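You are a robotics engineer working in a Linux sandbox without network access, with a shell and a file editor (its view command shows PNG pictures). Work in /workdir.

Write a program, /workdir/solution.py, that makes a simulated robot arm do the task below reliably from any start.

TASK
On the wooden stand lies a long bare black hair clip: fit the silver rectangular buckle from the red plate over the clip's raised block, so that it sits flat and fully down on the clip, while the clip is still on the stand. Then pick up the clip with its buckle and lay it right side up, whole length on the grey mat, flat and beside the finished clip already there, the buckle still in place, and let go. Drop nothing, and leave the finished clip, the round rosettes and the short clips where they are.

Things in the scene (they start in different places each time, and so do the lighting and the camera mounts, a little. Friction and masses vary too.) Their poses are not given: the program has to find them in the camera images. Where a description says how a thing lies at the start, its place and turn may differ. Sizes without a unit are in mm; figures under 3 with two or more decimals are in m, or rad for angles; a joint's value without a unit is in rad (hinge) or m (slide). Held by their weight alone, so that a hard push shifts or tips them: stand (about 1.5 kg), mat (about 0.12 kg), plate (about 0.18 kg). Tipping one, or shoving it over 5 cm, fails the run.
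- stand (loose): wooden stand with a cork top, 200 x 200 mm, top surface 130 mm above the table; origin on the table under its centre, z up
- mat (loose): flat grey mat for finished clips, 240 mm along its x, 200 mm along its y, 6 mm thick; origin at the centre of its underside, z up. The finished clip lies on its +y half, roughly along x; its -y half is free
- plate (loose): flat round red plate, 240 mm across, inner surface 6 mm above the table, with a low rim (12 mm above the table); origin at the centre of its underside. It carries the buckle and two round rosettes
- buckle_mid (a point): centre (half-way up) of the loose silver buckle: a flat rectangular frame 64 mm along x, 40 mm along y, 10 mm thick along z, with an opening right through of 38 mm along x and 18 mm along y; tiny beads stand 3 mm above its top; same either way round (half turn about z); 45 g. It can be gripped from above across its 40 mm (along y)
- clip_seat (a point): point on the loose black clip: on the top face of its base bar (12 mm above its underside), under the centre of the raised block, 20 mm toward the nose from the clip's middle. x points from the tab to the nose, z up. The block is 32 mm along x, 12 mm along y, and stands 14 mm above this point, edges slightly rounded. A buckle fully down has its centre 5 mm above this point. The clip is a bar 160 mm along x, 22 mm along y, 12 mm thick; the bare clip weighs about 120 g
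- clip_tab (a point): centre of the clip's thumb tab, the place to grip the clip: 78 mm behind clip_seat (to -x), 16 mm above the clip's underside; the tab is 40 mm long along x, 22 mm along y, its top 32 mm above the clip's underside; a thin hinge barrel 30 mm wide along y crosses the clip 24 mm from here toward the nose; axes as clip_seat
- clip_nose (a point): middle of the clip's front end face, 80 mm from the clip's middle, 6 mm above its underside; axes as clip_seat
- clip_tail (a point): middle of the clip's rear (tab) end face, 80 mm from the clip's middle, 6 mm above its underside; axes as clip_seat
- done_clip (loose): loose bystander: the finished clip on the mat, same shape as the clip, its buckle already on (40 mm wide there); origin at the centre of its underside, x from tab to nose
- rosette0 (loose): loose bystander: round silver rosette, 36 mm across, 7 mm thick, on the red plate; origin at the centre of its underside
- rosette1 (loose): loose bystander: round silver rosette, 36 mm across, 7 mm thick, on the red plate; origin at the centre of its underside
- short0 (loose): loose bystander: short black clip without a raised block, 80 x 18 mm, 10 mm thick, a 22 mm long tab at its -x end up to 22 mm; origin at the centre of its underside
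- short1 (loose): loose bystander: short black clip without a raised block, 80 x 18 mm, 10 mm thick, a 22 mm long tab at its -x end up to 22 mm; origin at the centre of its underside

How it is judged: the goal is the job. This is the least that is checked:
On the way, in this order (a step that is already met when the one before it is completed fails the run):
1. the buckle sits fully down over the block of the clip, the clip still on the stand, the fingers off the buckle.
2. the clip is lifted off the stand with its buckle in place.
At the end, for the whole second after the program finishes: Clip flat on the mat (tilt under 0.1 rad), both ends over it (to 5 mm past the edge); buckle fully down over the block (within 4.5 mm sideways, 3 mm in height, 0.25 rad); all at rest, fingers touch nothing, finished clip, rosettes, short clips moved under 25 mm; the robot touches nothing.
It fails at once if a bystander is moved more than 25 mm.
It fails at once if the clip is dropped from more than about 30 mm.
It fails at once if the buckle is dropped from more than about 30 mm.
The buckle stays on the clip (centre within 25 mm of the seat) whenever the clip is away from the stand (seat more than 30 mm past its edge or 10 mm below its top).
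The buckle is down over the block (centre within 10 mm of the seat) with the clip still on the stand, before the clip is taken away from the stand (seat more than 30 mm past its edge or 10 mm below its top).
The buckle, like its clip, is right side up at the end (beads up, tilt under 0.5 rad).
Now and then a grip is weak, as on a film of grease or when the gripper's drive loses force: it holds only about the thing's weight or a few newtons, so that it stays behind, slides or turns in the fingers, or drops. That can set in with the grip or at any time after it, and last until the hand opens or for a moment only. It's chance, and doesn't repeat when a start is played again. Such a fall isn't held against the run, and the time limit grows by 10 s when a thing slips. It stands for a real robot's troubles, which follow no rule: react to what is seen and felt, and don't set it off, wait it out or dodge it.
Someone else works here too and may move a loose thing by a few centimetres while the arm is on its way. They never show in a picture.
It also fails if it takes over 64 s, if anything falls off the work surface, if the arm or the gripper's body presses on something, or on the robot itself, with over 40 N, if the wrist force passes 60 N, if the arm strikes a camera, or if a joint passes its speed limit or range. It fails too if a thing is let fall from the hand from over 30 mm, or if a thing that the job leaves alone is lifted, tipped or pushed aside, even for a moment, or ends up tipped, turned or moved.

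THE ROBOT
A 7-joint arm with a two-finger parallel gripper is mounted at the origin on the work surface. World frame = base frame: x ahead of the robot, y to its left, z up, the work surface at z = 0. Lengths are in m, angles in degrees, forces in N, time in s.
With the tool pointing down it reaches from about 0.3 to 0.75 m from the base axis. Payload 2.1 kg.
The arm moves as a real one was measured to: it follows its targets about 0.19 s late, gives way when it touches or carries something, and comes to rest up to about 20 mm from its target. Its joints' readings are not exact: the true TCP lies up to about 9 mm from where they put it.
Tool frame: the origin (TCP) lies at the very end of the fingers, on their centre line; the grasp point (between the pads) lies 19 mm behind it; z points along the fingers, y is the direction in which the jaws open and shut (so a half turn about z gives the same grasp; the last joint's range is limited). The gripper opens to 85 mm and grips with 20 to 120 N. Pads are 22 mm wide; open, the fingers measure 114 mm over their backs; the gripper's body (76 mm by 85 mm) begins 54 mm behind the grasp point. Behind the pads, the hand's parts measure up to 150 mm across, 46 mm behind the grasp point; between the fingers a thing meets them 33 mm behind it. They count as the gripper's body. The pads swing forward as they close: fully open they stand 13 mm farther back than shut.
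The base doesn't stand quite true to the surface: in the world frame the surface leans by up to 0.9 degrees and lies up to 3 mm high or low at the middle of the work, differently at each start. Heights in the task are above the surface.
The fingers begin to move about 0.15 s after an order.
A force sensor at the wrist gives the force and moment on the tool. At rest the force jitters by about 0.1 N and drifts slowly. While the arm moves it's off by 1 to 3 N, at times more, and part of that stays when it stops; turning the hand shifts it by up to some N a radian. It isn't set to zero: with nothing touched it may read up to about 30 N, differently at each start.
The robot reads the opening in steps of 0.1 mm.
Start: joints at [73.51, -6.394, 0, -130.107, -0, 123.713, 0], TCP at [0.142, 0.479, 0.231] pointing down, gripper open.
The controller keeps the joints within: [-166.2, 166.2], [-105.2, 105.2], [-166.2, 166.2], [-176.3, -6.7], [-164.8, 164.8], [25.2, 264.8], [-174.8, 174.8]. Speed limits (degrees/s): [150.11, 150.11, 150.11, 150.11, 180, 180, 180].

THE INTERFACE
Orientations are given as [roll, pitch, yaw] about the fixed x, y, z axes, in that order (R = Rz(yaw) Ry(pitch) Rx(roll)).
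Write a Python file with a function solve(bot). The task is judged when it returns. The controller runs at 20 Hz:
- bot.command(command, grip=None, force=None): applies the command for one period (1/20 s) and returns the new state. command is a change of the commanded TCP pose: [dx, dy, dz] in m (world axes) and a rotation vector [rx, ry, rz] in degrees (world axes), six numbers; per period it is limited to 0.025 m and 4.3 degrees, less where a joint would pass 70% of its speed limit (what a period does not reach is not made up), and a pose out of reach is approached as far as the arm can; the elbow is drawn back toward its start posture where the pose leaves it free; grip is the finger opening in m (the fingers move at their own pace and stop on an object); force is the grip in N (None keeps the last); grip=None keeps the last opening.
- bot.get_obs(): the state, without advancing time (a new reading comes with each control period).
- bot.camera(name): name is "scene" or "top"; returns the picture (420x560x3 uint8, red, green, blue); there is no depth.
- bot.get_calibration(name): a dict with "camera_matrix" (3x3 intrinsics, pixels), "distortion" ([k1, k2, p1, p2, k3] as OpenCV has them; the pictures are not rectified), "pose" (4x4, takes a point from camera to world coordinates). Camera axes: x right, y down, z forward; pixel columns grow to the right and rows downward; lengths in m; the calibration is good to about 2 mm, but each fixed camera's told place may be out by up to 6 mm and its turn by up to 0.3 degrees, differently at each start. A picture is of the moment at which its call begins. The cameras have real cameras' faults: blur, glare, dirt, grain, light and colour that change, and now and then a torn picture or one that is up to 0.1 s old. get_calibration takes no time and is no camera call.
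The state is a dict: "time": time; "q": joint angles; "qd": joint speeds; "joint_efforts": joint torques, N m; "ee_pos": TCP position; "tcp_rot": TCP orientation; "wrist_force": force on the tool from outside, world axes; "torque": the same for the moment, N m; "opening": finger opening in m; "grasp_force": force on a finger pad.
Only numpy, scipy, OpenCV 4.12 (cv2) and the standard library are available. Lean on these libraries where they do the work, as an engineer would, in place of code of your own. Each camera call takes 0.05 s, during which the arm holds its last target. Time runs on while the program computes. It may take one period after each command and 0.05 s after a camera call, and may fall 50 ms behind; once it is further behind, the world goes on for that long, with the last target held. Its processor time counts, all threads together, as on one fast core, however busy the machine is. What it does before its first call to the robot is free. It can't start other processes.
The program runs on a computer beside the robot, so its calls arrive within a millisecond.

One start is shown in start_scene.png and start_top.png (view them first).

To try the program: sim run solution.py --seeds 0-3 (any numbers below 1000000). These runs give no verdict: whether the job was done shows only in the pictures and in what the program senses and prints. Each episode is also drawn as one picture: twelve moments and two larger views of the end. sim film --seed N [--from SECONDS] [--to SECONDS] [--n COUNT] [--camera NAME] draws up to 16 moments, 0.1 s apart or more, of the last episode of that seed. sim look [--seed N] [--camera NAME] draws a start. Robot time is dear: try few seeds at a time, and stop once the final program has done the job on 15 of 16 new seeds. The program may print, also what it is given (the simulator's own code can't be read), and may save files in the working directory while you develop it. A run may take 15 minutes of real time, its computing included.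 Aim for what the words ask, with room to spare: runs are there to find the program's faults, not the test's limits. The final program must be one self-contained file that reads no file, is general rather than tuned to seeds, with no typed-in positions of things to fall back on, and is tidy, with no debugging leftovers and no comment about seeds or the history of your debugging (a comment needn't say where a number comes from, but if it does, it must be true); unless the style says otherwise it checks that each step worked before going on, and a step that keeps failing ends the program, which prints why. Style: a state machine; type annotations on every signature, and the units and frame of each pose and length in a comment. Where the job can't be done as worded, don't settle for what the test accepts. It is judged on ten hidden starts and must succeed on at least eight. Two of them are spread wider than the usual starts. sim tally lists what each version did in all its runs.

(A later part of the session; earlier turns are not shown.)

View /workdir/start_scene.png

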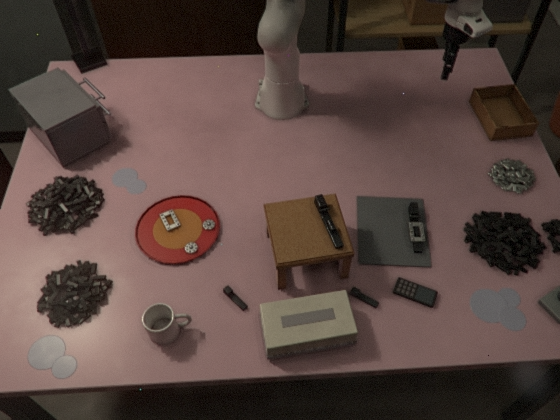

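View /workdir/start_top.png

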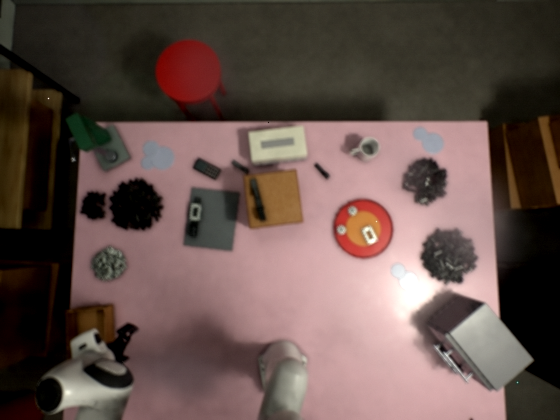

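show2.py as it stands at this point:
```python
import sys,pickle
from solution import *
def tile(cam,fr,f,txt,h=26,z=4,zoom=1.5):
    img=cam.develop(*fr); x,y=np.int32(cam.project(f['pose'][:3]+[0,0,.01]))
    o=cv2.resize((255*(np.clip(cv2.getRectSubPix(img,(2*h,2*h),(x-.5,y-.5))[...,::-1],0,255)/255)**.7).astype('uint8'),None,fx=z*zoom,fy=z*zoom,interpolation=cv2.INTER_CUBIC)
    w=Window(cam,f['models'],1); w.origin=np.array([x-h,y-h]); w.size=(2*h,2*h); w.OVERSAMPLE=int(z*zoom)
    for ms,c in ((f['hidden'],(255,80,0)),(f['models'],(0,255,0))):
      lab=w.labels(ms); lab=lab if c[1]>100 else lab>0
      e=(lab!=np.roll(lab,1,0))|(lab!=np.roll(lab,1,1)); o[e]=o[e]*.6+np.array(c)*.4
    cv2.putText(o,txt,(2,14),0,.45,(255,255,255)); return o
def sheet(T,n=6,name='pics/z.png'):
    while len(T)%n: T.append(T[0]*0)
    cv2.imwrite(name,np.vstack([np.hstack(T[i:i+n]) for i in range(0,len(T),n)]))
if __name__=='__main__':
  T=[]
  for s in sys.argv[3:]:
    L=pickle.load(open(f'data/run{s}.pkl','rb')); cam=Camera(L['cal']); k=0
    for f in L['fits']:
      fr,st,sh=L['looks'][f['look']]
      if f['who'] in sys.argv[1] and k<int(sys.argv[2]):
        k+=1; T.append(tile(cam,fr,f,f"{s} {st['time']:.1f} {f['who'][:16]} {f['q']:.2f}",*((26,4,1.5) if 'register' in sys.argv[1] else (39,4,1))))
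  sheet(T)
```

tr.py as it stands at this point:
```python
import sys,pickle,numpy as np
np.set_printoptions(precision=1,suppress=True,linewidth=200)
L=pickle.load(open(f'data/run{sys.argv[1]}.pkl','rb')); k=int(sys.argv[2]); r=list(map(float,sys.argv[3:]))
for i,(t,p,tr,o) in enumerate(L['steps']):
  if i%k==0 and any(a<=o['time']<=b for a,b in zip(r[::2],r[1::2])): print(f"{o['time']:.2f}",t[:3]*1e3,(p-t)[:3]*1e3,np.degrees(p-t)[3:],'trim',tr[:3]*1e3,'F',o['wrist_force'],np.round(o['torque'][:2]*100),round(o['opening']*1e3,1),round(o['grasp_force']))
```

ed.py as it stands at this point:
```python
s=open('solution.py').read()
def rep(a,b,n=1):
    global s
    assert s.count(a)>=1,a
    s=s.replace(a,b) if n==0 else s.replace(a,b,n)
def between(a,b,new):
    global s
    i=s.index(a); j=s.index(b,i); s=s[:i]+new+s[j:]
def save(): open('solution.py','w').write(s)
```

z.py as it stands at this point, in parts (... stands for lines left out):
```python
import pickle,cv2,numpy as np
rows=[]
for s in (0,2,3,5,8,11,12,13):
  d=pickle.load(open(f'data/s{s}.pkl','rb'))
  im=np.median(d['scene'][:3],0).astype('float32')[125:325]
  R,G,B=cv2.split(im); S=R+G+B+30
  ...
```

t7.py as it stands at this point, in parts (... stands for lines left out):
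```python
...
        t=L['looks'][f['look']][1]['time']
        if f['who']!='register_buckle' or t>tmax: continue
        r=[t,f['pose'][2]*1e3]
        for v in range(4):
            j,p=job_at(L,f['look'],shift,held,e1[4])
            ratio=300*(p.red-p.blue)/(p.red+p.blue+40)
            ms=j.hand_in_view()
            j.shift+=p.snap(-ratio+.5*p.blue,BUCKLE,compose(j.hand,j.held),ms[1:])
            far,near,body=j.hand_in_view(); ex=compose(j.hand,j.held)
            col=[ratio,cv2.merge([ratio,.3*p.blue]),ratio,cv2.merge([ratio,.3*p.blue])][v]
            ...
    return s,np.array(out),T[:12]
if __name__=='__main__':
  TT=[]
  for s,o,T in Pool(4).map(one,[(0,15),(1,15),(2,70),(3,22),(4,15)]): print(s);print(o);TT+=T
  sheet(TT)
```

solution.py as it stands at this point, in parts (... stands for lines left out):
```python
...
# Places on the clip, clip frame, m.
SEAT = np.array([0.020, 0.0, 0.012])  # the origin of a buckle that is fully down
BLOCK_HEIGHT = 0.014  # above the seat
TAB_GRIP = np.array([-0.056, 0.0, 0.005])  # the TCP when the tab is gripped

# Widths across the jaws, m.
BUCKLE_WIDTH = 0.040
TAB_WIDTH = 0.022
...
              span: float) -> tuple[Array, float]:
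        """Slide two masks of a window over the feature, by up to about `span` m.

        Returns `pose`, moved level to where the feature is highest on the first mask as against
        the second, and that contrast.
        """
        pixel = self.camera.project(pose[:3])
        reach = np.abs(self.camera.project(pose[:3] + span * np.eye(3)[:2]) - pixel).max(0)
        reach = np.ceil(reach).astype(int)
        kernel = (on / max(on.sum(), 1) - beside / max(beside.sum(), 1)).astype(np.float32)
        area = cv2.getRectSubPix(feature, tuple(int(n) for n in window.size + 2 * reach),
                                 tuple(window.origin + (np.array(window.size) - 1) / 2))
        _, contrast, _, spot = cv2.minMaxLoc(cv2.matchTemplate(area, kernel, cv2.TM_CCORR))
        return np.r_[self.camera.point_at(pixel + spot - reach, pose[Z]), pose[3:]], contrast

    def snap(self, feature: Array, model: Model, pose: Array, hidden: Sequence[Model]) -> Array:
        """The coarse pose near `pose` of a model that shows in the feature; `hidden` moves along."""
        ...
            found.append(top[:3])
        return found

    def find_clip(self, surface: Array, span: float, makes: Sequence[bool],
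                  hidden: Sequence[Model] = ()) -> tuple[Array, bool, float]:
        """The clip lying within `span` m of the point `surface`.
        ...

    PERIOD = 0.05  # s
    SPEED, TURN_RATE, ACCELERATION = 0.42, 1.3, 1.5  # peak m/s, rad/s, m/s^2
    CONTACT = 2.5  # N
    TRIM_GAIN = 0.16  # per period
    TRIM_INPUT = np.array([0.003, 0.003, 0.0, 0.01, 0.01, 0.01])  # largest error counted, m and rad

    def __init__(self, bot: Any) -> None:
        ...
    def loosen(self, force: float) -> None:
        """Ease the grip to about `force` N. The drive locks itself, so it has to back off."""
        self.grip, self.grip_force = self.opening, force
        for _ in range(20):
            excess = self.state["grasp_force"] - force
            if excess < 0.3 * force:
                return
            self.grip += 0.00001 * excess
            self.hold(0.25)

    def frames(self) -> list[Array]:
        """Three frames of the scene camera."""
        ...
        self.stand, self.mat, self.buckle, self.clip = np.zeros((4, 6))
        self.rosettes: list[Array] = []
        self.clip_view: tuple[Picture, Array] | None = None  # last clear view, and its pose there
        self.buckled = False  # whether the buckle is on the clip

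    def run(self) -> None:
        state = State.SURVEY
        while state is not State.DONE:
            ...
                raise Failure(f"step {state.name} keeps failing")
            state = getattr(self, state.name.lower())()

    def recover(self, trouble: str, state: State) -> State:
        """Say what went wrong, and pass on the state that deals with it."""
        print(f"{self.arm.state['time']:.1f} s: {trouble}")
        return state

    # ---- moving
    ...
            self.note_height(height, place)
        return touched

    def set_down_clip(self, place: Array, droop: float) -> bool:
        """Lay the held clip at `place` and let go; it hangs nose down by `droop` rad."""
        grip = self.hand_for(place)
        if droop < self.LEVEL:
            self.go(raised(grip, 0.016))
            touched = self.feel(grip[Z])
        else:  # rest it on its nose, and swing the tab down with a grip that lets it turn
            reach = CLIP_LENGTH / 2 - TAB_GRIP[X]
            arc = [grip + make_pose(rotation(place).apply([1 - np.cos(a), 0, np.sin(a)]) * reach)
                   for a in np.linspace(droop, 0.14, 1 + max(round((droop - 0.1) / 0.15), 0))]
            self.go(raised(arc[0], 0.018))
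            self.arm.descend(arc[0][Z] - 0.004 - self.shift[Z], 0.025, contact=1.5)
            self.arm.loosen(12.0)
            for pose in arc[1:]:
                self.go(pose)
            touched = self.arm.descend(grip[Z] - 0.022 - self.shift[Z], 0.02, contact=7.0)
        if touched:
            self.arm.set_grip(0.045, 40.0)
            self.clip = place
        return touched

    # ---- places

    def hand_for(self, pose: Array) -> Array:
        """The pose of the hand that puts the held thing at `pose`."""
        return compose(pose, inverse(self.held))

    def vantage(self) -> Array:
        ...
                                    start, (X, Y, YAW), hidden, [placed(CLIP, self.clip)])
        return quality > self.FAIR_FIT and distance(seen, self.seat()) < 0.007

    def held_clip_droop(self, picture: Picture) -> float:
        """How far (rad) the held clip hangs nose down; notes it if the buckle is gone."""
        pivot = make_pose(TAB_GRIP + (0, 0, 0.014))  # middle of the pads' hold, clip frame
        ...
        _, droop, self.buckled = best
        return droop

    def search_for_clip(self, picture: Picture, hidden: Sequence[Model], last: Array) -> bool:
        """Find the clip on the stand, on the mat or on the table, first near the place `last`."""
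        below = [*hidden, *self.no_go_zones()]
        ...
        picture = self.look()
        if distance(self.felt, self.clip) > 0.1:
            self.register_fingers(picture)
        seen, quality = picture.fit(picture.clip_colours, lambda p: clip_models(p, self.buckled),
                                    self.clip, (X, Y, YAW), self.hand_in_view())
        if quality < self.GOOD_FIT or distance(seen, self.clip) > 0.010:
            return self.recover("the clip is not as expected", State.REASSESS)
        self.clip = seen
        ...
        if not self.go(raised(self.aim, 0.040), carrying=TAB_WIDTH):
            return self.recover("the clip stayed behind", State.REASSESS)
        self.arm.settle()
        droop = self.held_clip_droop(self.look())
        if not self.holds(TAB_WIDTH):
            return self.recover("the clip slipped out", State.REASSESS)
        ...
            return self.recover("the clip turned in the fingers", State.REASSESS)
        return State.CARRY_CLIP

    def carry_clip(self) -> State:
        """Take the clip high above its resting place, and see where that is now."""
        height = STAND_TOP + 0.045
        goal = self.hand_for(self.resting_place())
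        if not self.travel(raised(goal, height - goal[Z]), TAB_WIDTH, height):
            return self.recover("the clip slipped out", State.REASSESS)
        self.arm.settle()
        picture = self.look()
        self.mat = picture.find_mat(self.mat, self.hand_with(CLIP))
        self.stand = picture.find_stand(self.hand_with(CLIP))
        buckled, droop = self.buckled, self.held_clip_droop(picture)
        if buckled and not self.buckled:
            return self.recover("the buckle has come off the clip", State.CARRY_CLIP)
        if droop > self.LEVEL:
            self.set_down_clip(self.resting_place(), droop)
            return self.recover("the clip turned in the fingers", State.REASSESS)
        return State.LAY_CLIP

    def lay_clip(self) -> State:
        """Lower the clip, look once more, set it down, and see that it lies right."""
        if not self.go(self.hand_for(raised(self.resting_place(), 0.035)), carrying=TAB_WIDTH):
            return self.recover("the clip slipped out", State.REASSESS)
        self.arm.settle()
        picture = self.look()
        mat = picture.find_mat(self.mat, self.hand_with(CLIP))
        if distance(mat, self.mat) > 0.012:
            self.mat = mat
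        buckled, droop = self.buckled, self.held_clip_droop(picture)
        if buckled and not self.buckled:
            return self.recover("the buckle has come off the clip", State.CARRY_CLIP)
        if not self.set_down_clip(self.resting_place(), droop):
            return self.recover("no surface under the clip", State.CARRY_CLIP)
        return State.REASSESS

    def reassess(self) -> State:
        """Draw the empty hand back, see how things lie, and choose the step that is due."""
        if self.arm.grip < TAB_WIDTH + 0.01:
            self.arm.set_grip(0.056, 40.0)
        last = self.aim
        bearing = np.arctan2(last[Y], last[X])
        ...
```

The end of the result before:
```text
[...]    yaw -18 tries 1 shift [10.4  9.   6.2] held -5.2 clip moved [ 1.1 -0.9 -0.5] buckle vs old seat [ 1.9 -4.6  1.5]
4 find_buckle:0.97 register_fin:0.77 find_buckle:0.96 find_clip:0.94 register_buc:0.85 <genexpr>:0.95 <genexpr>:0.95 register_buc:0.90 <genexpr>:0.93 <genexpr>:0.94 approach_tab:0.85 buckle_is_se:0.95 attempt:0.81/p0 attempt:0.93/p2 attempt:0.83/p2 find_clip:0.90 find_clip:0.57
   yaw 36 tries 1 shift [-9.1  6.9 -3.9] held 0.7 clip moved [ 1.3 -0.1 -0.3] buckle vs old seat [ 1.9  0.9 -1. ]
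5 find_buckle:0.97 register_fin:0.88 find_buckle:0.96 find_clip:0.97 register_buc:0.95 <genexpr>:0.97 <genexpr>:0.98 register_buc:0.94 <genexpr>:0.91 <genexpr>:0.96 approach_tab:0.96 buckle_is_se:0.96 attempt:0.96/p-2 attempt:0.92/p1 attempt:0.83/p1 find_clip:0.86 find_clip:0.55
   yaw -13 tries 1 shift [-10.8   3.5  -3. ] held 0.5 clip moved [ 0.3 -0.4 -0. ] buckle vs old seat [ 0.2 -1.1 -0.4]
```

```bash
cd /workdir; cat > t16.py <<'E'
from show2 import *
T=[]
for s,sel in ((2,lambda f,t:f['who']=='find_clip' and 31<t<32),(3,lambda f,t:f['who']=='attempt' and (f['q']>.59 or abs(f['pose'][4])<.1))):
    L=pickle.load(open(f'data/run{s}.pkl','rb')); cam=Camera(L['cal'])
    for f in L['fits']:
        fr,st,_=L['looks'][f['look']]
        if sel(f,st['time']): T.append(tile(cam,fr,f,f"{s} {st['time']:.1f} {f['q']:.2f}",39,4,1))
sheet(T)
E
python3 t16.py; python3 tr.py 3 3 24.4 33.5
```

View /workdir/pics/z.png

```text
24.66 [521.7 290.6 162. ] [ 0.6 -3.1 -1.5] [-0.  -1.3  1.5] trim [ 0.2 -1.8  0. ] F [ 3.   0.1 -1.3] [6. 4.] 20.5 99
24.81 [521.7 290.6 132.7] [ 0.6 -4.3 25.8] [-0.2 -1.3  1.4] trim [ 0.2 -1.8  0. ] F [ 3.2 -0.2 -0.5] [4. 0.] 20.5 99
24.96 [521.7 290.6  92.9] [-1.  -4.9 50.3] [-0.5 -0.6  1.4] trim [ 0.2 -1.8  0. ] F [ 2.6 -0.1  0.9] [ 2. -2.] 20.5 99
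25.11 [521.7 290.6  56.6] [-1.7 -4.4 51.2] [-0.2 -0.4  1.5] trim [ 0.2 -1.8  0. ] F [ 3.8  0.5 -0.9] [ 4. -0.] 20.5 99
25.26 [521.7 290.6  37.6] [-3.3 -5.1 27.2] [-0.2  0.   1.5] trim [ 0.2 -1.8  0. ] F [ 3.7 -0.9 -2.7] [ 2. -0.] 20.5 99
25.41 [521.7 290.6  37.1] [-6.  -5.5 -3.7] [-0.2  0.6  1.5] trim [ 0.2 -1.8  0. ] F [ 3.2  0.4 -3.3] [ 5. -0.] 20.5 99
25.56 [521.7 290.6  37.1] [ -7.4  -6.2 -12.6] [-0.4  0.8  1.5] trim [ 0.2 -1.8  0. ] F [ 2.7 -0.5 -2.1] [2. 4.] 20.5 99
25.71 [521.7 290.6  37.1] [ -4.5  -4.8 -10.8] [-0.5  0.4  1.6] trim [ 0.2 -1.8  0. ] F [ 3.1 -0.3 -1.3] [ 6. -5.] 20.5 99
25.86 [521.7 290.6  37.1] [-2.6 -4.6 -9.7] [-0.6  0.1  1.7] trim [ 0.2 -1.8  0. ] F [ 3.5 -0.3 -1.3] [ 8. -2.] 20.5 99
26.88 [531.1 289.7  48.4] [-11.3  -4.3 -21.1] [-0.8 -0.1  1.6] trim [ 0.2 -1.8  0. ] F [ 2.8 -0.  -1.8] [7. 4.] 20.5 99
27.02 [553.5 287.5  75.4] [-25.8  -1.  -42.3] [-0.4 -0.7  1. ] trim [ 0.2 -1.8  0. ] F [ 2.3 -0.5 -2.9] [11.  7.] 20.5 99
27.18 [580.6 284.9 108. ] [-33.7  -0.1 -54.4] [-0.4 -1.   0.5] trim [ 0.2 -1.8  0. ] F [ 2.3 -0.4 -3. ] [ 5. 10.] 20.5 99
27.32 [603.9 282.7 136. ] [-29.7  -1.3 -48. ] [-0.6 -1.3  0.4] trim [ 0.2 -1.8  0. ] F [ 3.   0.4 -2.1] [9. 2.] 20.5 99
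27.48 [615.  281.6 149.3] [-15.7  -3.3 -25.9] [-0.7 -1.7  0.3] trim [ 0.2 -1.8  0. ] F [ 4.   0.1 -1.1] [ 6. -7.] 20.5 99
27.62 [615.1 281.6 130.4] [-1.6 -5.3 15.1] [-0.6 -2.   0.2] trim [ 0.2 -1.8  0. ] F [ 4.6 -0.3  0.5] [ 6. -7.] 20.5 99
27.77 [615.1 281.6 144.2] [-1.4 -6.6 -4.3] [-0.7 -1.6  0.2] trim [ 0.2 -1.8  0. ] F [ 3.  -0.8 -0.5] [ 9. -3.] 20.5 99
27.93 [615.1 281.6 144.2] [ -3.5  -6.9 -13.5] [-1.  -0.9  0.2] trim [ 0.2 -1.8  0. ] F [ 3.4 -0.2 -2.7] [6. 3.] 20.5 99
28.07 [615.1 281.6 144.2] [ -1.   -5.1 -10.7] [-0.7 -1.2  0.2] trim [ 0.2 -1.8  0. ] F [ 3.3 -0.3 -1.5] [7. 2.] 21.6 35
28.23 [615.1 281.6 144.2] [ 0.8 -4.  -8.6] [-0.6 -1.4  0.2] trim [ 0.2 -1.8  0. ] F [ 3.3 -0.4 -1.5] [ 7. -1.] 21.7 25
28.38 [615.1 281.6 144.2] [ 0.9 -3.9 -8.6] [-0.6 -1.4  0.2] trim [ 0.2 -1.8  0. ] F [ 3.2 -0.3 -1.5] [8. 1.] 21.7 25
28.52 [615.1 281.6 144.2] [ 0.9 -4.  -8.8] [-0.6 -1.4  0.2] trim [ 0.2 -1.8  0. ] F [ 3.3 -0.2 -1.6] [6. 3.] 21.8 20
28.68 [615.1 281.6 144.2] [ 0.8 -4.1 -8.9] [-0.6 -1.4  0.2] trim [ 0.2 -1.8  0. ] F [ 3.3 -0.2 -1.6] [6. 1.] 21.8 20
28.82 [615.1 281.6 144.2] [ 0.8 -4.1 -9. ] [-0.6 -1.4  0.2] trim [ 0.2 -1.8  0. ] F [ 3.2  0.1 -1.6] [8. 4.] 21.9 17
28.98 [615.1 281.6 144.2] [ 0.7 -4.1 -9.1] [-0.6 -1.4  0.2] trim [ 0.2 -1.8  0. ] F [ 3.2 -0.1 -1.6] [7. 3.] 21.9 15
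29.12 [611.2 282.  139.7] [ 4.7 -4.5 -4.7] [-0.6 -1.4  0.2] trim [ 0.2 -1.8  0. ] F [ 3.2 -0.2 -1.5] [4. 1.] 21.9 15
29.27 [600. 283. 127.] [14.7 -4.9  7.2] [-0.7 -1.3  0.3] trim [ 0.2 -1.8  0. ] F [ 3.8 -0.5 -0.4] [ 7. -7.] 21.9 15
29.43 [596.2 283.4 123.5] [10.3 -3.8  2.7] [-1.  -0.6  0.6] trim [ 0.2 -1.8  0. ] F [ 3.3  0.2 -1.3] [ 8. -0.] 21.9 15
29.57 [584.3 284.5 116.6] [15.  -3.4  0.5] [-1.2 -0.2  0.9] trim [ 0.2 -1.8  0. ] F [ 3.   0.3 -1.4] [ 9. -1.] 21.9 15
29.73 [580.  285.  113.8] [12.7 -2.  -5.3] [-1.1 -0.2  1.3] trim [ 0.2 -1.8  0. ] F [ 3.   0.  -1.8] [ 9. -2.] 21.9 15
29.88 [569.2 286.  105.3] [16.8 -2.1 -2.6] [-1.1 -0.   1.5] trim [ 0.2 -1.8  0. ] F [ 3.6 -0.3 -1.3] [ 9. -3.] 21.9 15
30.02 [565.3 286.4 101.9] [13.2 -1.7 -4.8] [-1.1 -0.1  1.8] trim [ 0.2 -1.8  0. ] F [ 2.9  0.1 -1. ] [ 8. -3.] 21.9 15
30.18 [555.8 287.3  92. ] [15.4 -2.3  0. ] [-1.1 -0.   2.1] trim [ 0.2 -1.8  0. ] F [ 3.3 -0.3 -0.9] [ 7. -2.] 21.9 15
30.32 [552.4 287.6  88.2] [11.7 -2.1 -2.9] [-1.  -0.1  2.1] trim [ 0.2 -1.8  0. ] F [ 3.  -0.5 -1.8] [ 6. -2.] 21.9 15
30.48 [544.3 288.4  77. ] [13.1 -2.5  1.3] [-1.1 -0.   2.1] trim [ 0.2 -1.8  0. ] F [ 3.2 -0.5 -1.6] [ 6. -2.] 21.9 15
30.62 [541.5 288.7  72.7] [ 9.9 -2.3 -2.2] [-1.  -0.1  2.1] trim [ 0.2 -1.8  0. ] F [ 3.2 -0.5 -1.3] [8. 0.] 21.9 15
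30.77 [535.  289.3  60.5] [10.4 -3.   3.1] [-1.1 -0.   2.1] trim [ 0.2 -1.8  0. ] F [ 3.4 -0.3 -0.9] [ 7. -2.] 21.9 15
30.93 [532.9 289.5  55.9] [ 7.2 -3.3  0.7] [-1.  -0.1  2.1] trim [ 0.2 -1.8  0. ] F [ 3.4 -0.3 -1.4] [ 8. -2.] 21.9 15
31.07 [528.1 290.   42.9] [ 6.5 -4.2  7.6] [-1.1 -0.1  2.1] trim [ 0.2 -1.8  0. ] F [ 3.8 -0.3 -1.2] [ 7. -0.] 21.9 15
31.23 [526.6 290.1  38. ] [ 3.5 -4.8  5.8] [-1.  -0.2  2.1] trim [ 0.2 -1.8  0. ] F [ 3.  -0.1 -1.5] [ 6. -0.] 21.9 15
31.38 [523.8 290.4  24.5] [ 2.6 -5.3 11.8] [-1.  -0.1  2.1] trim [ 0.2 -1.8  0. ] F [ 3.5 -0.1 -1.4] [ 7. -1.] 21.9 15
31.52 [523.  290.4  20.1] [ 1.1 -5.3  6.9] [-1.  -0.2  2.1] trim [ 0.2 -1.8  0. ] F [ 3.2  0.7 -1.7] [ 7. -1.] 21.9 15
31.68 [523.  290.4  17.1] [-1.  -5.3  1. ] [-1.  -0.1  2.1] trim [ 0.1 -0.4  0. ] F [ 3.3  0.2 -1.8] [ 8. -1.] 21.9 15
31.82 [523.  290.4  14.1] [-1.6 -4.4 -0.2] [-0.8  0.   1.8] trim [0.7 1.1 0. ] F [ 3.  -0.3 -1.8] [ 6. -1.] 21.9 15
31.98 [523.  290.4  11.1] [-1.3 -3.5  1. ] [-0.5 -0.   1.6] trim [1.4 2.5 0. ] F [ 3.3 -0.1 -1.6] [ 7. -2.] 21.9 15
32.12 [523.  290.4   8.1] [-1.1 -2.4  2. ] [-0.2 -0.   1.3] trim [2.  3.9 0. ] F [ 3.2 -0.5 -1.3] [ 6. -2.] 21.9 15
32.27 [523.  290.4   5.1] [-0.5 -1.2  2.9] [ 0.  -0.2  1.1] trim [2.5 4.9 0. ] F [ 3.  -0.   0.1] [  6. -16.] 21.9 12
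32.42 [523.  290.4   2.1] [-0.3 -0.2  5.5] [ 0.2 -0.3  0.8] trim [2.7 5.2 0. ] F [ 2.9 -0.6  1.7] [-4. -8.] 21.9 8
32.58 [523.  290.4  -0.9] [-0.2  0.   8.4] [ 0.2 -0.3  0.6] trim [2.8 5.3 0. ] F [ 2.9 -0.6  3.6] [-5. -4.] 21.9 8
32.73 [523.  290.4  -3.9] [-0.1  0.3 11.4] [ 0.3 -0.3  0.3] trim [2.9 5.2 0. ] F [ 2.4 -0.7  5.5] [-11.  10.] 21.9 8
32.88 [523.  290.4  -4.9] [ 0.1  0.5 12.3] [ 0.3 -0.3  0.1] trim [2.9 5.2 0. ] F [ 1.8 -0.9  7.1] [-19.  27.] 21.9 9
33.02 [523.  290.4   7.4] [0.5 0.8 0.2] [ 0.3 -0.3 -0. ] trim [2.9 5.2 0. ] F [3.  0.  0.4] [ 1. -1.] 21.9 8
33.17 [523.  290.4   7.4] [0.5 0.8 0.2] [ 0.3 -0.3 -0.1] trim [2.9 5.2 0. ] F [ 3.1 -0.   0.4] [ 4. -5.] 35.3 0
33.33 [523.  290.4   7.4] [0.5 0.7 0.2] [ 0.3 -0.3 -0.1] trim [2.9 5.2 0. ] F [ 3.2 -0.   0.3] [ 5. -9.] 45.0 0
33.48 [523.  290.4  22.5] [  0.6   0.7 -14.8] [ 0.3 -0.3 -0.2] trim [2.9 5.2 0. ] F [ 3.1 -0.1  0.1] [ 4. -5.] 45.0 0
```

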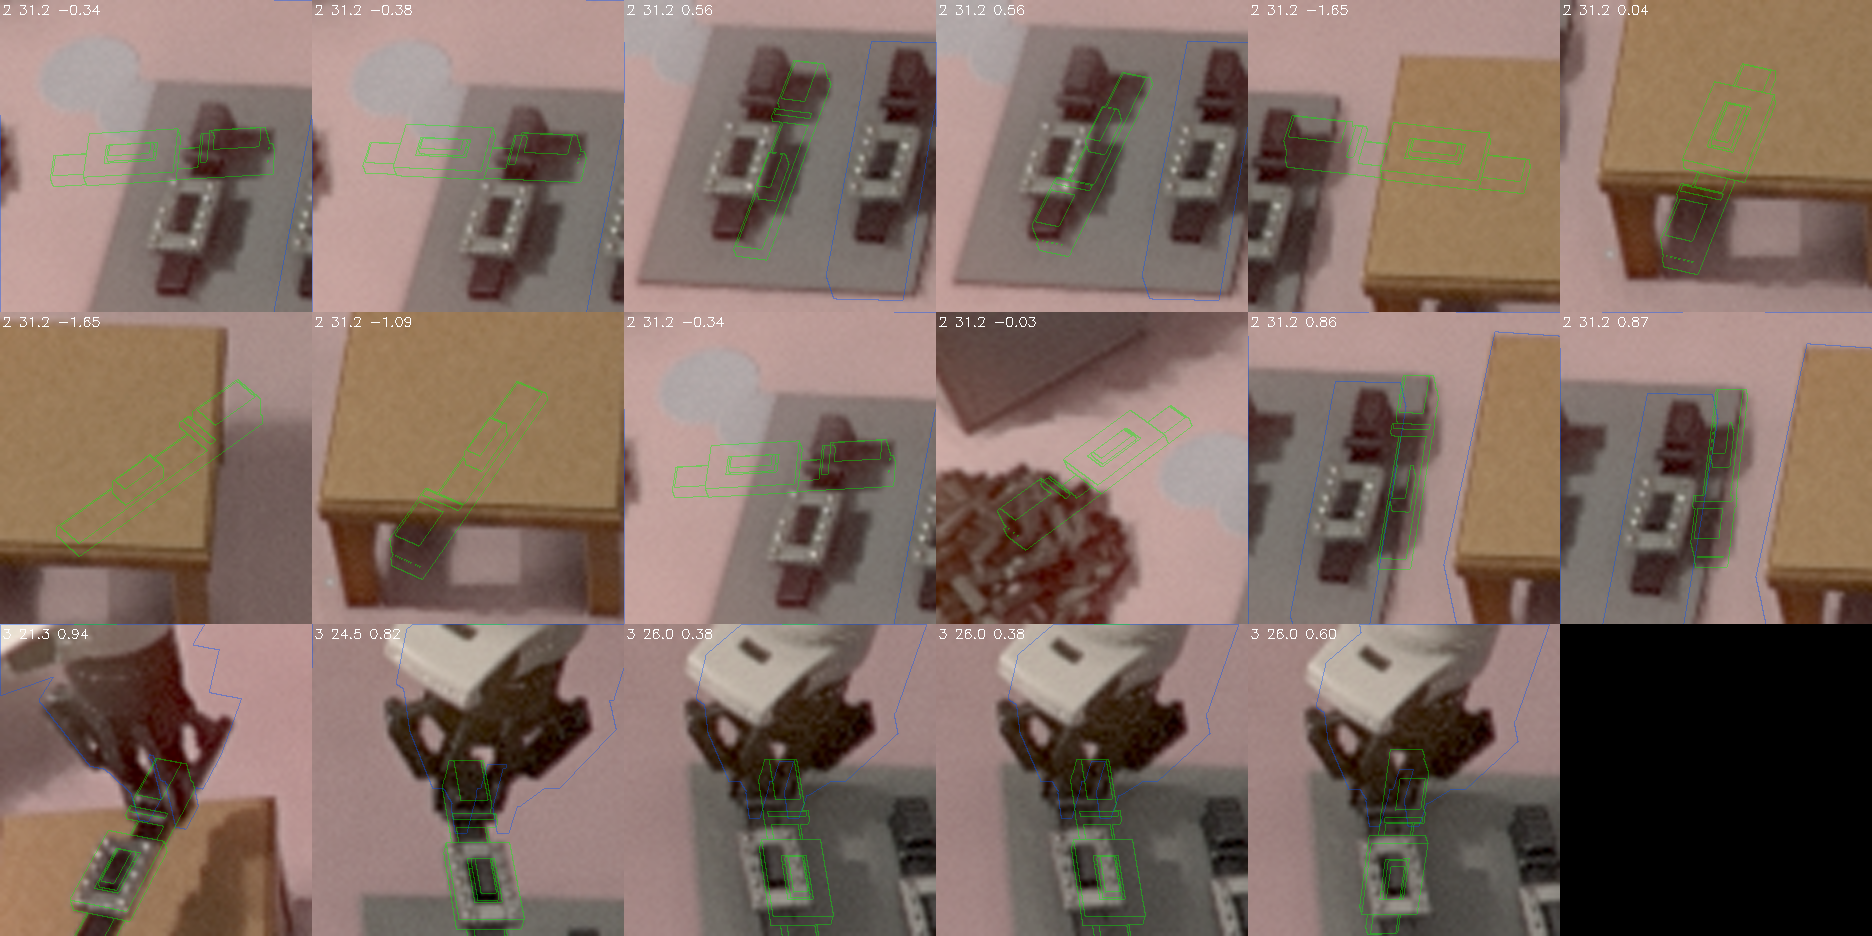

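```bash
cd /workdir; python3 - <<'E'
from ed import *
rep('''        kernel = (on / max(on.sum(), 1) - beside / max(beside.sum(), 1)).astype(np.float32)
''','')
rep('''        _, contrast, _, spot = cv2.minMaxLoc(cv2.matchTemplate(area, kernel, cv2.TM_CCORR))
        return np.r_[self.camera.point_at(pixel + spot - reach, pose[Z]), pose[3:]], contrast
''','''        scores = cv2.matchTemplate(area, on.astype(np.float32), cv2.TM_CCOEFF_NORMED,
                                   mask=(on | beside).astype(np.uint8))
        _, score, _, spot = cv2.minMaxLoc(np.where(np.abs(scores) <= 1, scores, -1))
        return np.r_[self.camera.point_at(pixel + spot - reach, pose[Z]), pose[3:]], score
''')
rep('''        Returns `pose`, moved level to where the feature is highest on the first mask as against
        the second, and that contrast.''','''        Returns `pose`, moved level to where the feature is most clearly high on the first mask
        and low on the second, and the correlation there.''')
between("    def find_clip(","# ------",'''    def snap_clip(self, blackness: Array, pose: Array, buckled: bool, span: float,
                  hidden: Sequence[Model] = ()) -> tuple[Array, float]:
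        """The clip's coarse pose within `span` m of `pose`, and a score; `hidden` moves along."""
        models = clip_models(pose, buckled)
        window = Window(self.camera, models, 4)
        labels, visible = window.labels(models), ~window.mask(hidden)
        whole = window.coverage(labels, 0) < 128
        buckle = cv2.add(window.coverage(labels, 3), window.coverage(labels, 4)) > 127
        black = whole & ~buckle
        return self.slide(blackness, window, black & visible, grow(whole, 3) & ~black & visible,
                          pose, span)

    def find_clip(self, surface: Array, span: float, makes: Sequence[bool],
                  hidden: Sequence[Model] = ()) -> tuple[Array, bool, float]:
        """The clip lying within `span` m of the point `surface`.

        `makes` lists what to consider: with the buckle on (True), bare (False). Returns the pose,
        the make that fits best, and the quality of that fit.
        """
        on_cork = surface[Z] > STAND_TOP / 2  # there colour tells more than darkness: it can glint
        blackness = self.blue - self.red - 0.3 * self.green if on_cork else -np.log(self.total)
        around = Window(self.camera, [placed([box(-90, 90, -90, 90, 0, 0)], surface)], 0).area
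        ground, darkest = np.percentile(blackness[around], (35, 97))
        blackness = np.maximum(blackness, ground).astype(np.float32)
        blackness[self.covered(hidden)] = ground + 0.3 * (darkest - ground)
        found = []
        for buckled in makes:
            for heading in (0.0, np.pi):
                start, _ = max((self.snap_clip(blackness, make_pose(surface, yaw), buckled, span)
                                for yaw in angles(heading, 90, 6)), key=lambda result: result[1])
                pose, quality = self.fit_clip(start, buckled, hidden)
                lightness, redness = self.tone(placed(CLIP, pose),
                                               [*hidden, *clip_models(pose, buckled)[1:]])
                is_black = lightness < 0.5 or (on_cork and redness < 0.4)
                found.append((pose, buckled, quality if is_black else 0.0))
        return max(found, key=lambda result: result[2])

    def fit_clip(self, start: Array, buckled: bool, hidden: Sequence[Model]) -> tuple[Array, float]:
        """The pose of the clip lying flat near `start`, and the quality of the fit."""
        return self.fit(self.clip_colours, lambda pose: clip_models(pose, buckled), start,
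                        (X, Y, YAW), hidden)


''')
rep('''        seen, quality = picture.fit(picture.clip_colours, lambda p: clip_models(p, self.buckled),
                                    self.clip, (X, Y, YAW), self.hand_in_view())
''','''        seen, quality = picture.fit_clip(self.clip, self.buckled, self.hand_in_view())
''')
rep('''            if excess < 0.3 * force:
                return
            self.grip += 0.00001 * excess
            self.hold(0.25)
''','''            if excess < 0.8 * force:
                return
            self.grip += excess / self.PAD_STIFFNESS
            self.hold(0.3)
''')
rep("        for _ in range(20):\n            excess","        for _ in range(8):\n            excess")
rep("    CONTACT = 2.5  # N\n","    CONTACT = 2.5  # N\n    PAD_STIFFNESS = 62e3  # N of grip per m of opening\n")
between("    def set_down_clip(","    # ---- places",'''    def set_down_clip(self, place: Array, droop: float) -> bool:
        """Lay the held clip, which hangs nose down by `droop` rad, at `place` and let go.

        After the first touch the grip is eased, so that the clip turns flat as the hand goes on.
        """
        def with_nose_resting(angle: float) -> Array:
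            nose = np.array([CLIP_LENGTH / 2, 0.0, 0.0]) - PIVOT
            swing = nose - Rotation.from_euler("y", angle).apply(nose)
            return self.hand_for(place) + make_pose(rotation(place).apply(swing))

        first = with_nose_resting(max(droop, 0.0))
        self.go(raised(first, 0.018))
        self.feel(first[Z])
        self.arm.loosen(12.0)
        for angle in np.arange(droop - 0.2, 0.12, -0.2):
            self.go(with_nose_resting(angle))
        floor = self.hand_for(place)[Z] - 0.022 - self.shift[Z]  # arm frame
        touched = self.arm.descend(floor, 0.02, contact=4.0)
        if touched:
            self.arm.set_grip(0.045, 40.0)
            self.clip = place
        else:
            self.arm.set_grip(0.0, 100.0)
        return touched

''')
rep("  # the TCP when the tab is gripped\n","  # the TCP when the tab is gripped\nPIVOT = np.array([-0.056, 0.0, 0.019])  # about which the clip turns in a weak grip\n")
between("    def held_clip_droop(","    def search_for_clip(",'''    def inspect_held_clip(self, picture: Picture) -> float:
        """How far (rad) the held clip hangs nose down; notes where it is and if it is buckled."""
        pivot, hidden = make_pose(PIVOT), self.hand_in_view()
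        expected = compose(compose(self.hand, self.held), pivot)
        blackness = -np.log(picture.total)

        def attempt(droop: float, buckled: bool, span: float) -> tuple[float, Array, bool]:
            start = compose(make_pose(expected, expected[YAW], droop), inverse(pivot))
            start, _ = picture.snap_clip(blackness, start, buckled, span, hidden)
            seen, quality = picture.fit(
                picture.clip_colours, lambda p: clip_models(compose(p, inverse(pivot)), buckled),
                compose(start, pivot), (X, Y, PITCH), hidden)
            return quality, seen, buckled

        fits = [attempt(0.0, self.buckled, 0.0), attempt(0.0, self.buckled, 0.016)]
        if max(quality for quality, _, _ in fits) < self.GOOD_FIT + 0.08:
            fits += [attempt(droop, buckled, 0.012) for droop in np.arange(0.0, 1.6, 0.25)
                     for buckled in {self.buckled, False}]
        quality, seen, buckled = max(fits, key=lambda fit: fit[0] - 0.05 * (fit[2] != self.buckled))
        if quality < self.GOOD_FIT:
            return self.recover("the held clip is not clear in the picture", 0.0)
        self.shift[:2] += seen[:2] - expected[:2]
        self.buckled = buckled
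        return seen[PITCH]

''')
rep('''            return self.recover("the held clip is not clear in the picture", 0.0)
''','''            self.report("the held clip is not clear in the picture; going by touch")
            return 0.0
''')
rep('''    def recover(self, trouble: str, state: State) -> State:
        """Say what went wrong, and pass on the state that deals with it."""
        print(f"{self.arm.state['time']:.1f} s: {trouble}")
''','''    def report(self, trouble: str) -> None:
        print(f"{self.arm.state['time']:.1f} s: {trouble}")

    def recover(self, trouble: str, state: State) -> State:
        """Say what went wrong, and pass on the state that deals with it."""
        self.report(trouble)
''')
rep("droop = self.held_clip_droop(self.look())","droop = self.inspect_held_clip(self.look())")
between("    def carry_clip(","    def reassess(",'''    def carry_clip(self) -> State:
        """Take the clip high above its resting place, and see how it hangs and where that is now.

        The clip is held askew to the camera: end on, its droop would be ambiguous.
        """
        height = STAND_TOP + 0.045
        goal = self.hand_for(self.resting_place())
        view = self.camera.position - goal[:3]
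        facing = np.arctan2(view[Y], view[X])
        goal[Z], goal[YAW] = height, facing + np.copysign(0.55, self.aim[YAW] - facing)
        if not self.travel(goal, TAB_WIDTH, height):
            return self.recover("the clip slipped out", State.REASSESS)
        self.arm.settle()
        picture = self.look()
        buckled, self.droop = self.buckled, self.inspect_held_clip(picture)
        self.mat = picture.find_mat(self.mat, self.hand_with(CLIP))
        self.stand = picture.find_stand(self.hand_with(CLIP))
        if buckled and not self.buckled:
            return self.recover("the buckle has come off the clip", State.CARRY_CLIP)
        if self.droop > self.LEVEL:
            self.report("the clip has turned in the fingers")
        return State.LAY_CLIP

    def lay_clip(self) -> State:
        """Lower the clip, see that the mat is still there, and set the clip down."""
        grip = self.hand_for(self.resting_place())
        low = raised(grip, 0.040 + CLIP_LENGTH * np.sin(max(self.droop, 0.0)))
        if not self.travel(low, TAB_WIDTH, self.aim[Z]):
            return self.recover("the clip slipped out", State.REASSESS)
        self.arm.settle()
        mat = self.look().find_mat(self.mat, self.hand_with(CLIP))
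        if distance(mat, self.mat) > 0.012:
            self.mat = mat
        if not self.set_down_clip(self.resting_place(), self.droop):
            return self.recover("no surface under the clip", State.CARRY_CLIP)
        return State.REASSESS

''')
rep("        self.buckled = False  # whether the buckle is on the clip\n","        self.buckled = False  # whether the buckle is on the clip\n        self.droop = 0.0  # how far the held clip hangs nose down, rad\n")
save()
E
cat > t17.py <<'E'
from t7 import *
import time,glob
def start(s):
  d=pickle.load(open(f'data/s{s}.pkl','rb')); cam=Camera(d['scene_cal']); p=Picture(cam,cam.develop(*d['scene'][:3]))
  m=p.find_mat(); t=time.time(); c,bk,q=p.find_clip(m,.09,[True,False]); t=time.time()-t; c2,bk2,q2=p.find_clip(p.find_stand(),.075,[True,False])
  j=Job.__new__(Job); j.stand=p.find_stand(); j.mat=m; j.finished=compose(inverse(m),p.find_finished_buckle(m)); j.finished[5]=0
  neg=[p.find_clip(m,.09,[True,False],j.no_go_zones())[2]]+[p.find_clip(make_pose((*x[:2],0)),.2,[True,False],j.no_go_zones())[2] for x in (m,j.stand)]
  return s,compose(inverse(m),c)[[0,1,5]]*[1e3,1e3,57.3],bk,round(q,2),round(t,2),'|',c2[[0,1,5]]*[1e3,1e3,57.3],bk2,round(q2,2),'neg',np.round(neg,2).tolist()
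def end(s):
    L=pickle.load(open(f'data/run{s}.pkl','rb')); e=L['ev'][-1]
    j,p=job_at(L,-1,e[2],e[3],e[4]); p0=Picture(j.camera,j.camera.develop(*L['looks'][0][0]))
    j.stand=p0.find_stand(); j.mat=p0.find_mat(); j.finished=compose(inverse(j.mat),p0.find_finished_buckle(j.mat)); j.finished[5]=0
    c,bk,q=p.find_clip(j.mat,.09,[True,False],[*j.hand_in_view(),*j.no_go_zones()])
    return s,compose(inverse(j.mat),c)[[0,1,5]]*[1e3,1e3,57.3],bk,round(q,2)
for r in Pool(4).map(start,range(14))+Pool(4).map(end,range(6)): print(*r)
E
OMP_NUM_THREADS=1 python3 t17.py; sed -i 's/for v in range(4)/for v in [1]/; s/j.shift+=p.snap(-ratio+.5\*p.blue,BUCKLE,compose(j.hand,j.held),ms\[1:\])/g=compose(j.hand,j.held); j.shift+=p.snap(p.buckle_likeness,BUCKLE,g,ms[1:])-g/; s/\[(0,15),(1,15),(2,70),(3,22),(4,15)\]/[(0,15),(1,15),(2,70),(3,22),(4,15),(5,20)]/' t7.py;  OMP_NUM_THREADS=1 python3 t7.py
```

```text
0 [-4.2 61.7  5. ] True 0.82 0.56 | [ 455.9 -265.9  -25.3] False 0.93 neg [0.0, 0.0, 0.0]
1 [-8.7 60.   1.2] True 0.87 0.89 | [446.9 321.2  24.7] False 0.96 neg [0.93, 0.56, 0.0]
2 [ 3.5 69.  -4. ] True 0.87 0.54 | [ 542.9 -106.    36.4] False 0.89 neg [0.0, 0.0, 0.0]
3 [10.7 59.7  4.1] True 0.89 0.84 | [ 402.2 -348.6  -18.2] False 0.93 neg [0.0, 0.0, 0.75]
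4 [ 7.9 60.8 -0. ] True 0.91 0.53 | [483.2  16.8  35.9] False 0.94 neg [0.0, 0.0, 0.0]
5 [-6.6 65.5  1. ] True 0.82 0.84 | [521.6 302.6 -13.4] False 0.97 neg [0.0, 0.66, 0.66]
6 [-2.4 60.5 -2.7] True 0.89 0.94 | [532.9 345.4 -28.7] False 0.97 neg [0.93, 0.69, 0.0]
7 [-7.7 61.3 -5.6] True 0.88 0.65 | [439.1 416.   41.3] False 0.96 neg [0.92, 0.0, 0.0]
8 [-3.3 60.6 -8.6] True 0.9 0.51 | [558.3   1.8 -17.3] False 0.97 neg [0.0, 0.0, 0.8]
9 [ 8.7 63.5  3.6] True 0.85 0.51 | [503.7 361.3  23.1] False 0.95 neg [0.0, 0.0, 0.86]
10 [ 7.9 58.1  0.8] True 0.89 0.56 | [410.3 363.7 -38.3] False 0.97 neg [0.92, 0.93, 0.81]
11 [-4.2 61.1 -3. ] True 0.9 0.86 | [544.2 -22.    7.6] False 0.96 neg [0.81, 0.9, 0.0]
12 [-23.9  21.7 -82.5] True 0.0 0.53 | [450.8 357.9  -8.3] False 0.97 neg [0.0, 0.0, 0.0]
13 [ 8.2 63.8  2.1] True 0.87 0.57 | [471.5 365.9  -2.7] False 0.97 neg [0.0, 0.0, 0.0]
0 [ -31.2   92.6 -177.5] False 0.93
1 [ -2.2 -43.4  -2.3] True 0.81
2 [-13.3  46.9   0.9] False 0.0
3 [-11.3 -48.7  -0.5] True 0.88
4 [  7.5 -43.5  -0.6] True 0.9
5 [  8.6 -42.2   0. ] True 0.86
0
[[ 12.6 181.3 -20.9  12.   90.7]
 [ 14.6 156.  -22.   12.   96.1]]
1
[[ 12.6 180.5   8.7   7.2  90.6]
 [ 14.6 156.   10.7   7.4  91.3]]
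2
[[ 10.8 177.7   4.3  10.8  92.1]
 [ 13.3 156.    3.6  10.8  92.7]]
3
[[ 11.  177.8   7.7   8.4  84.4]
 [ 12.9 156.    7.8   7.9  82.3]]
4
[[  9.5 177.9 -10.8   7.2  85.3]
 [ 11.5 156.   -8.3   6.7  91. ]]
5
[[ 12.3 177.7  -5.9   1.5  95.2]
 [ 13.9 156.   -6.    0.5  93.7]]
```

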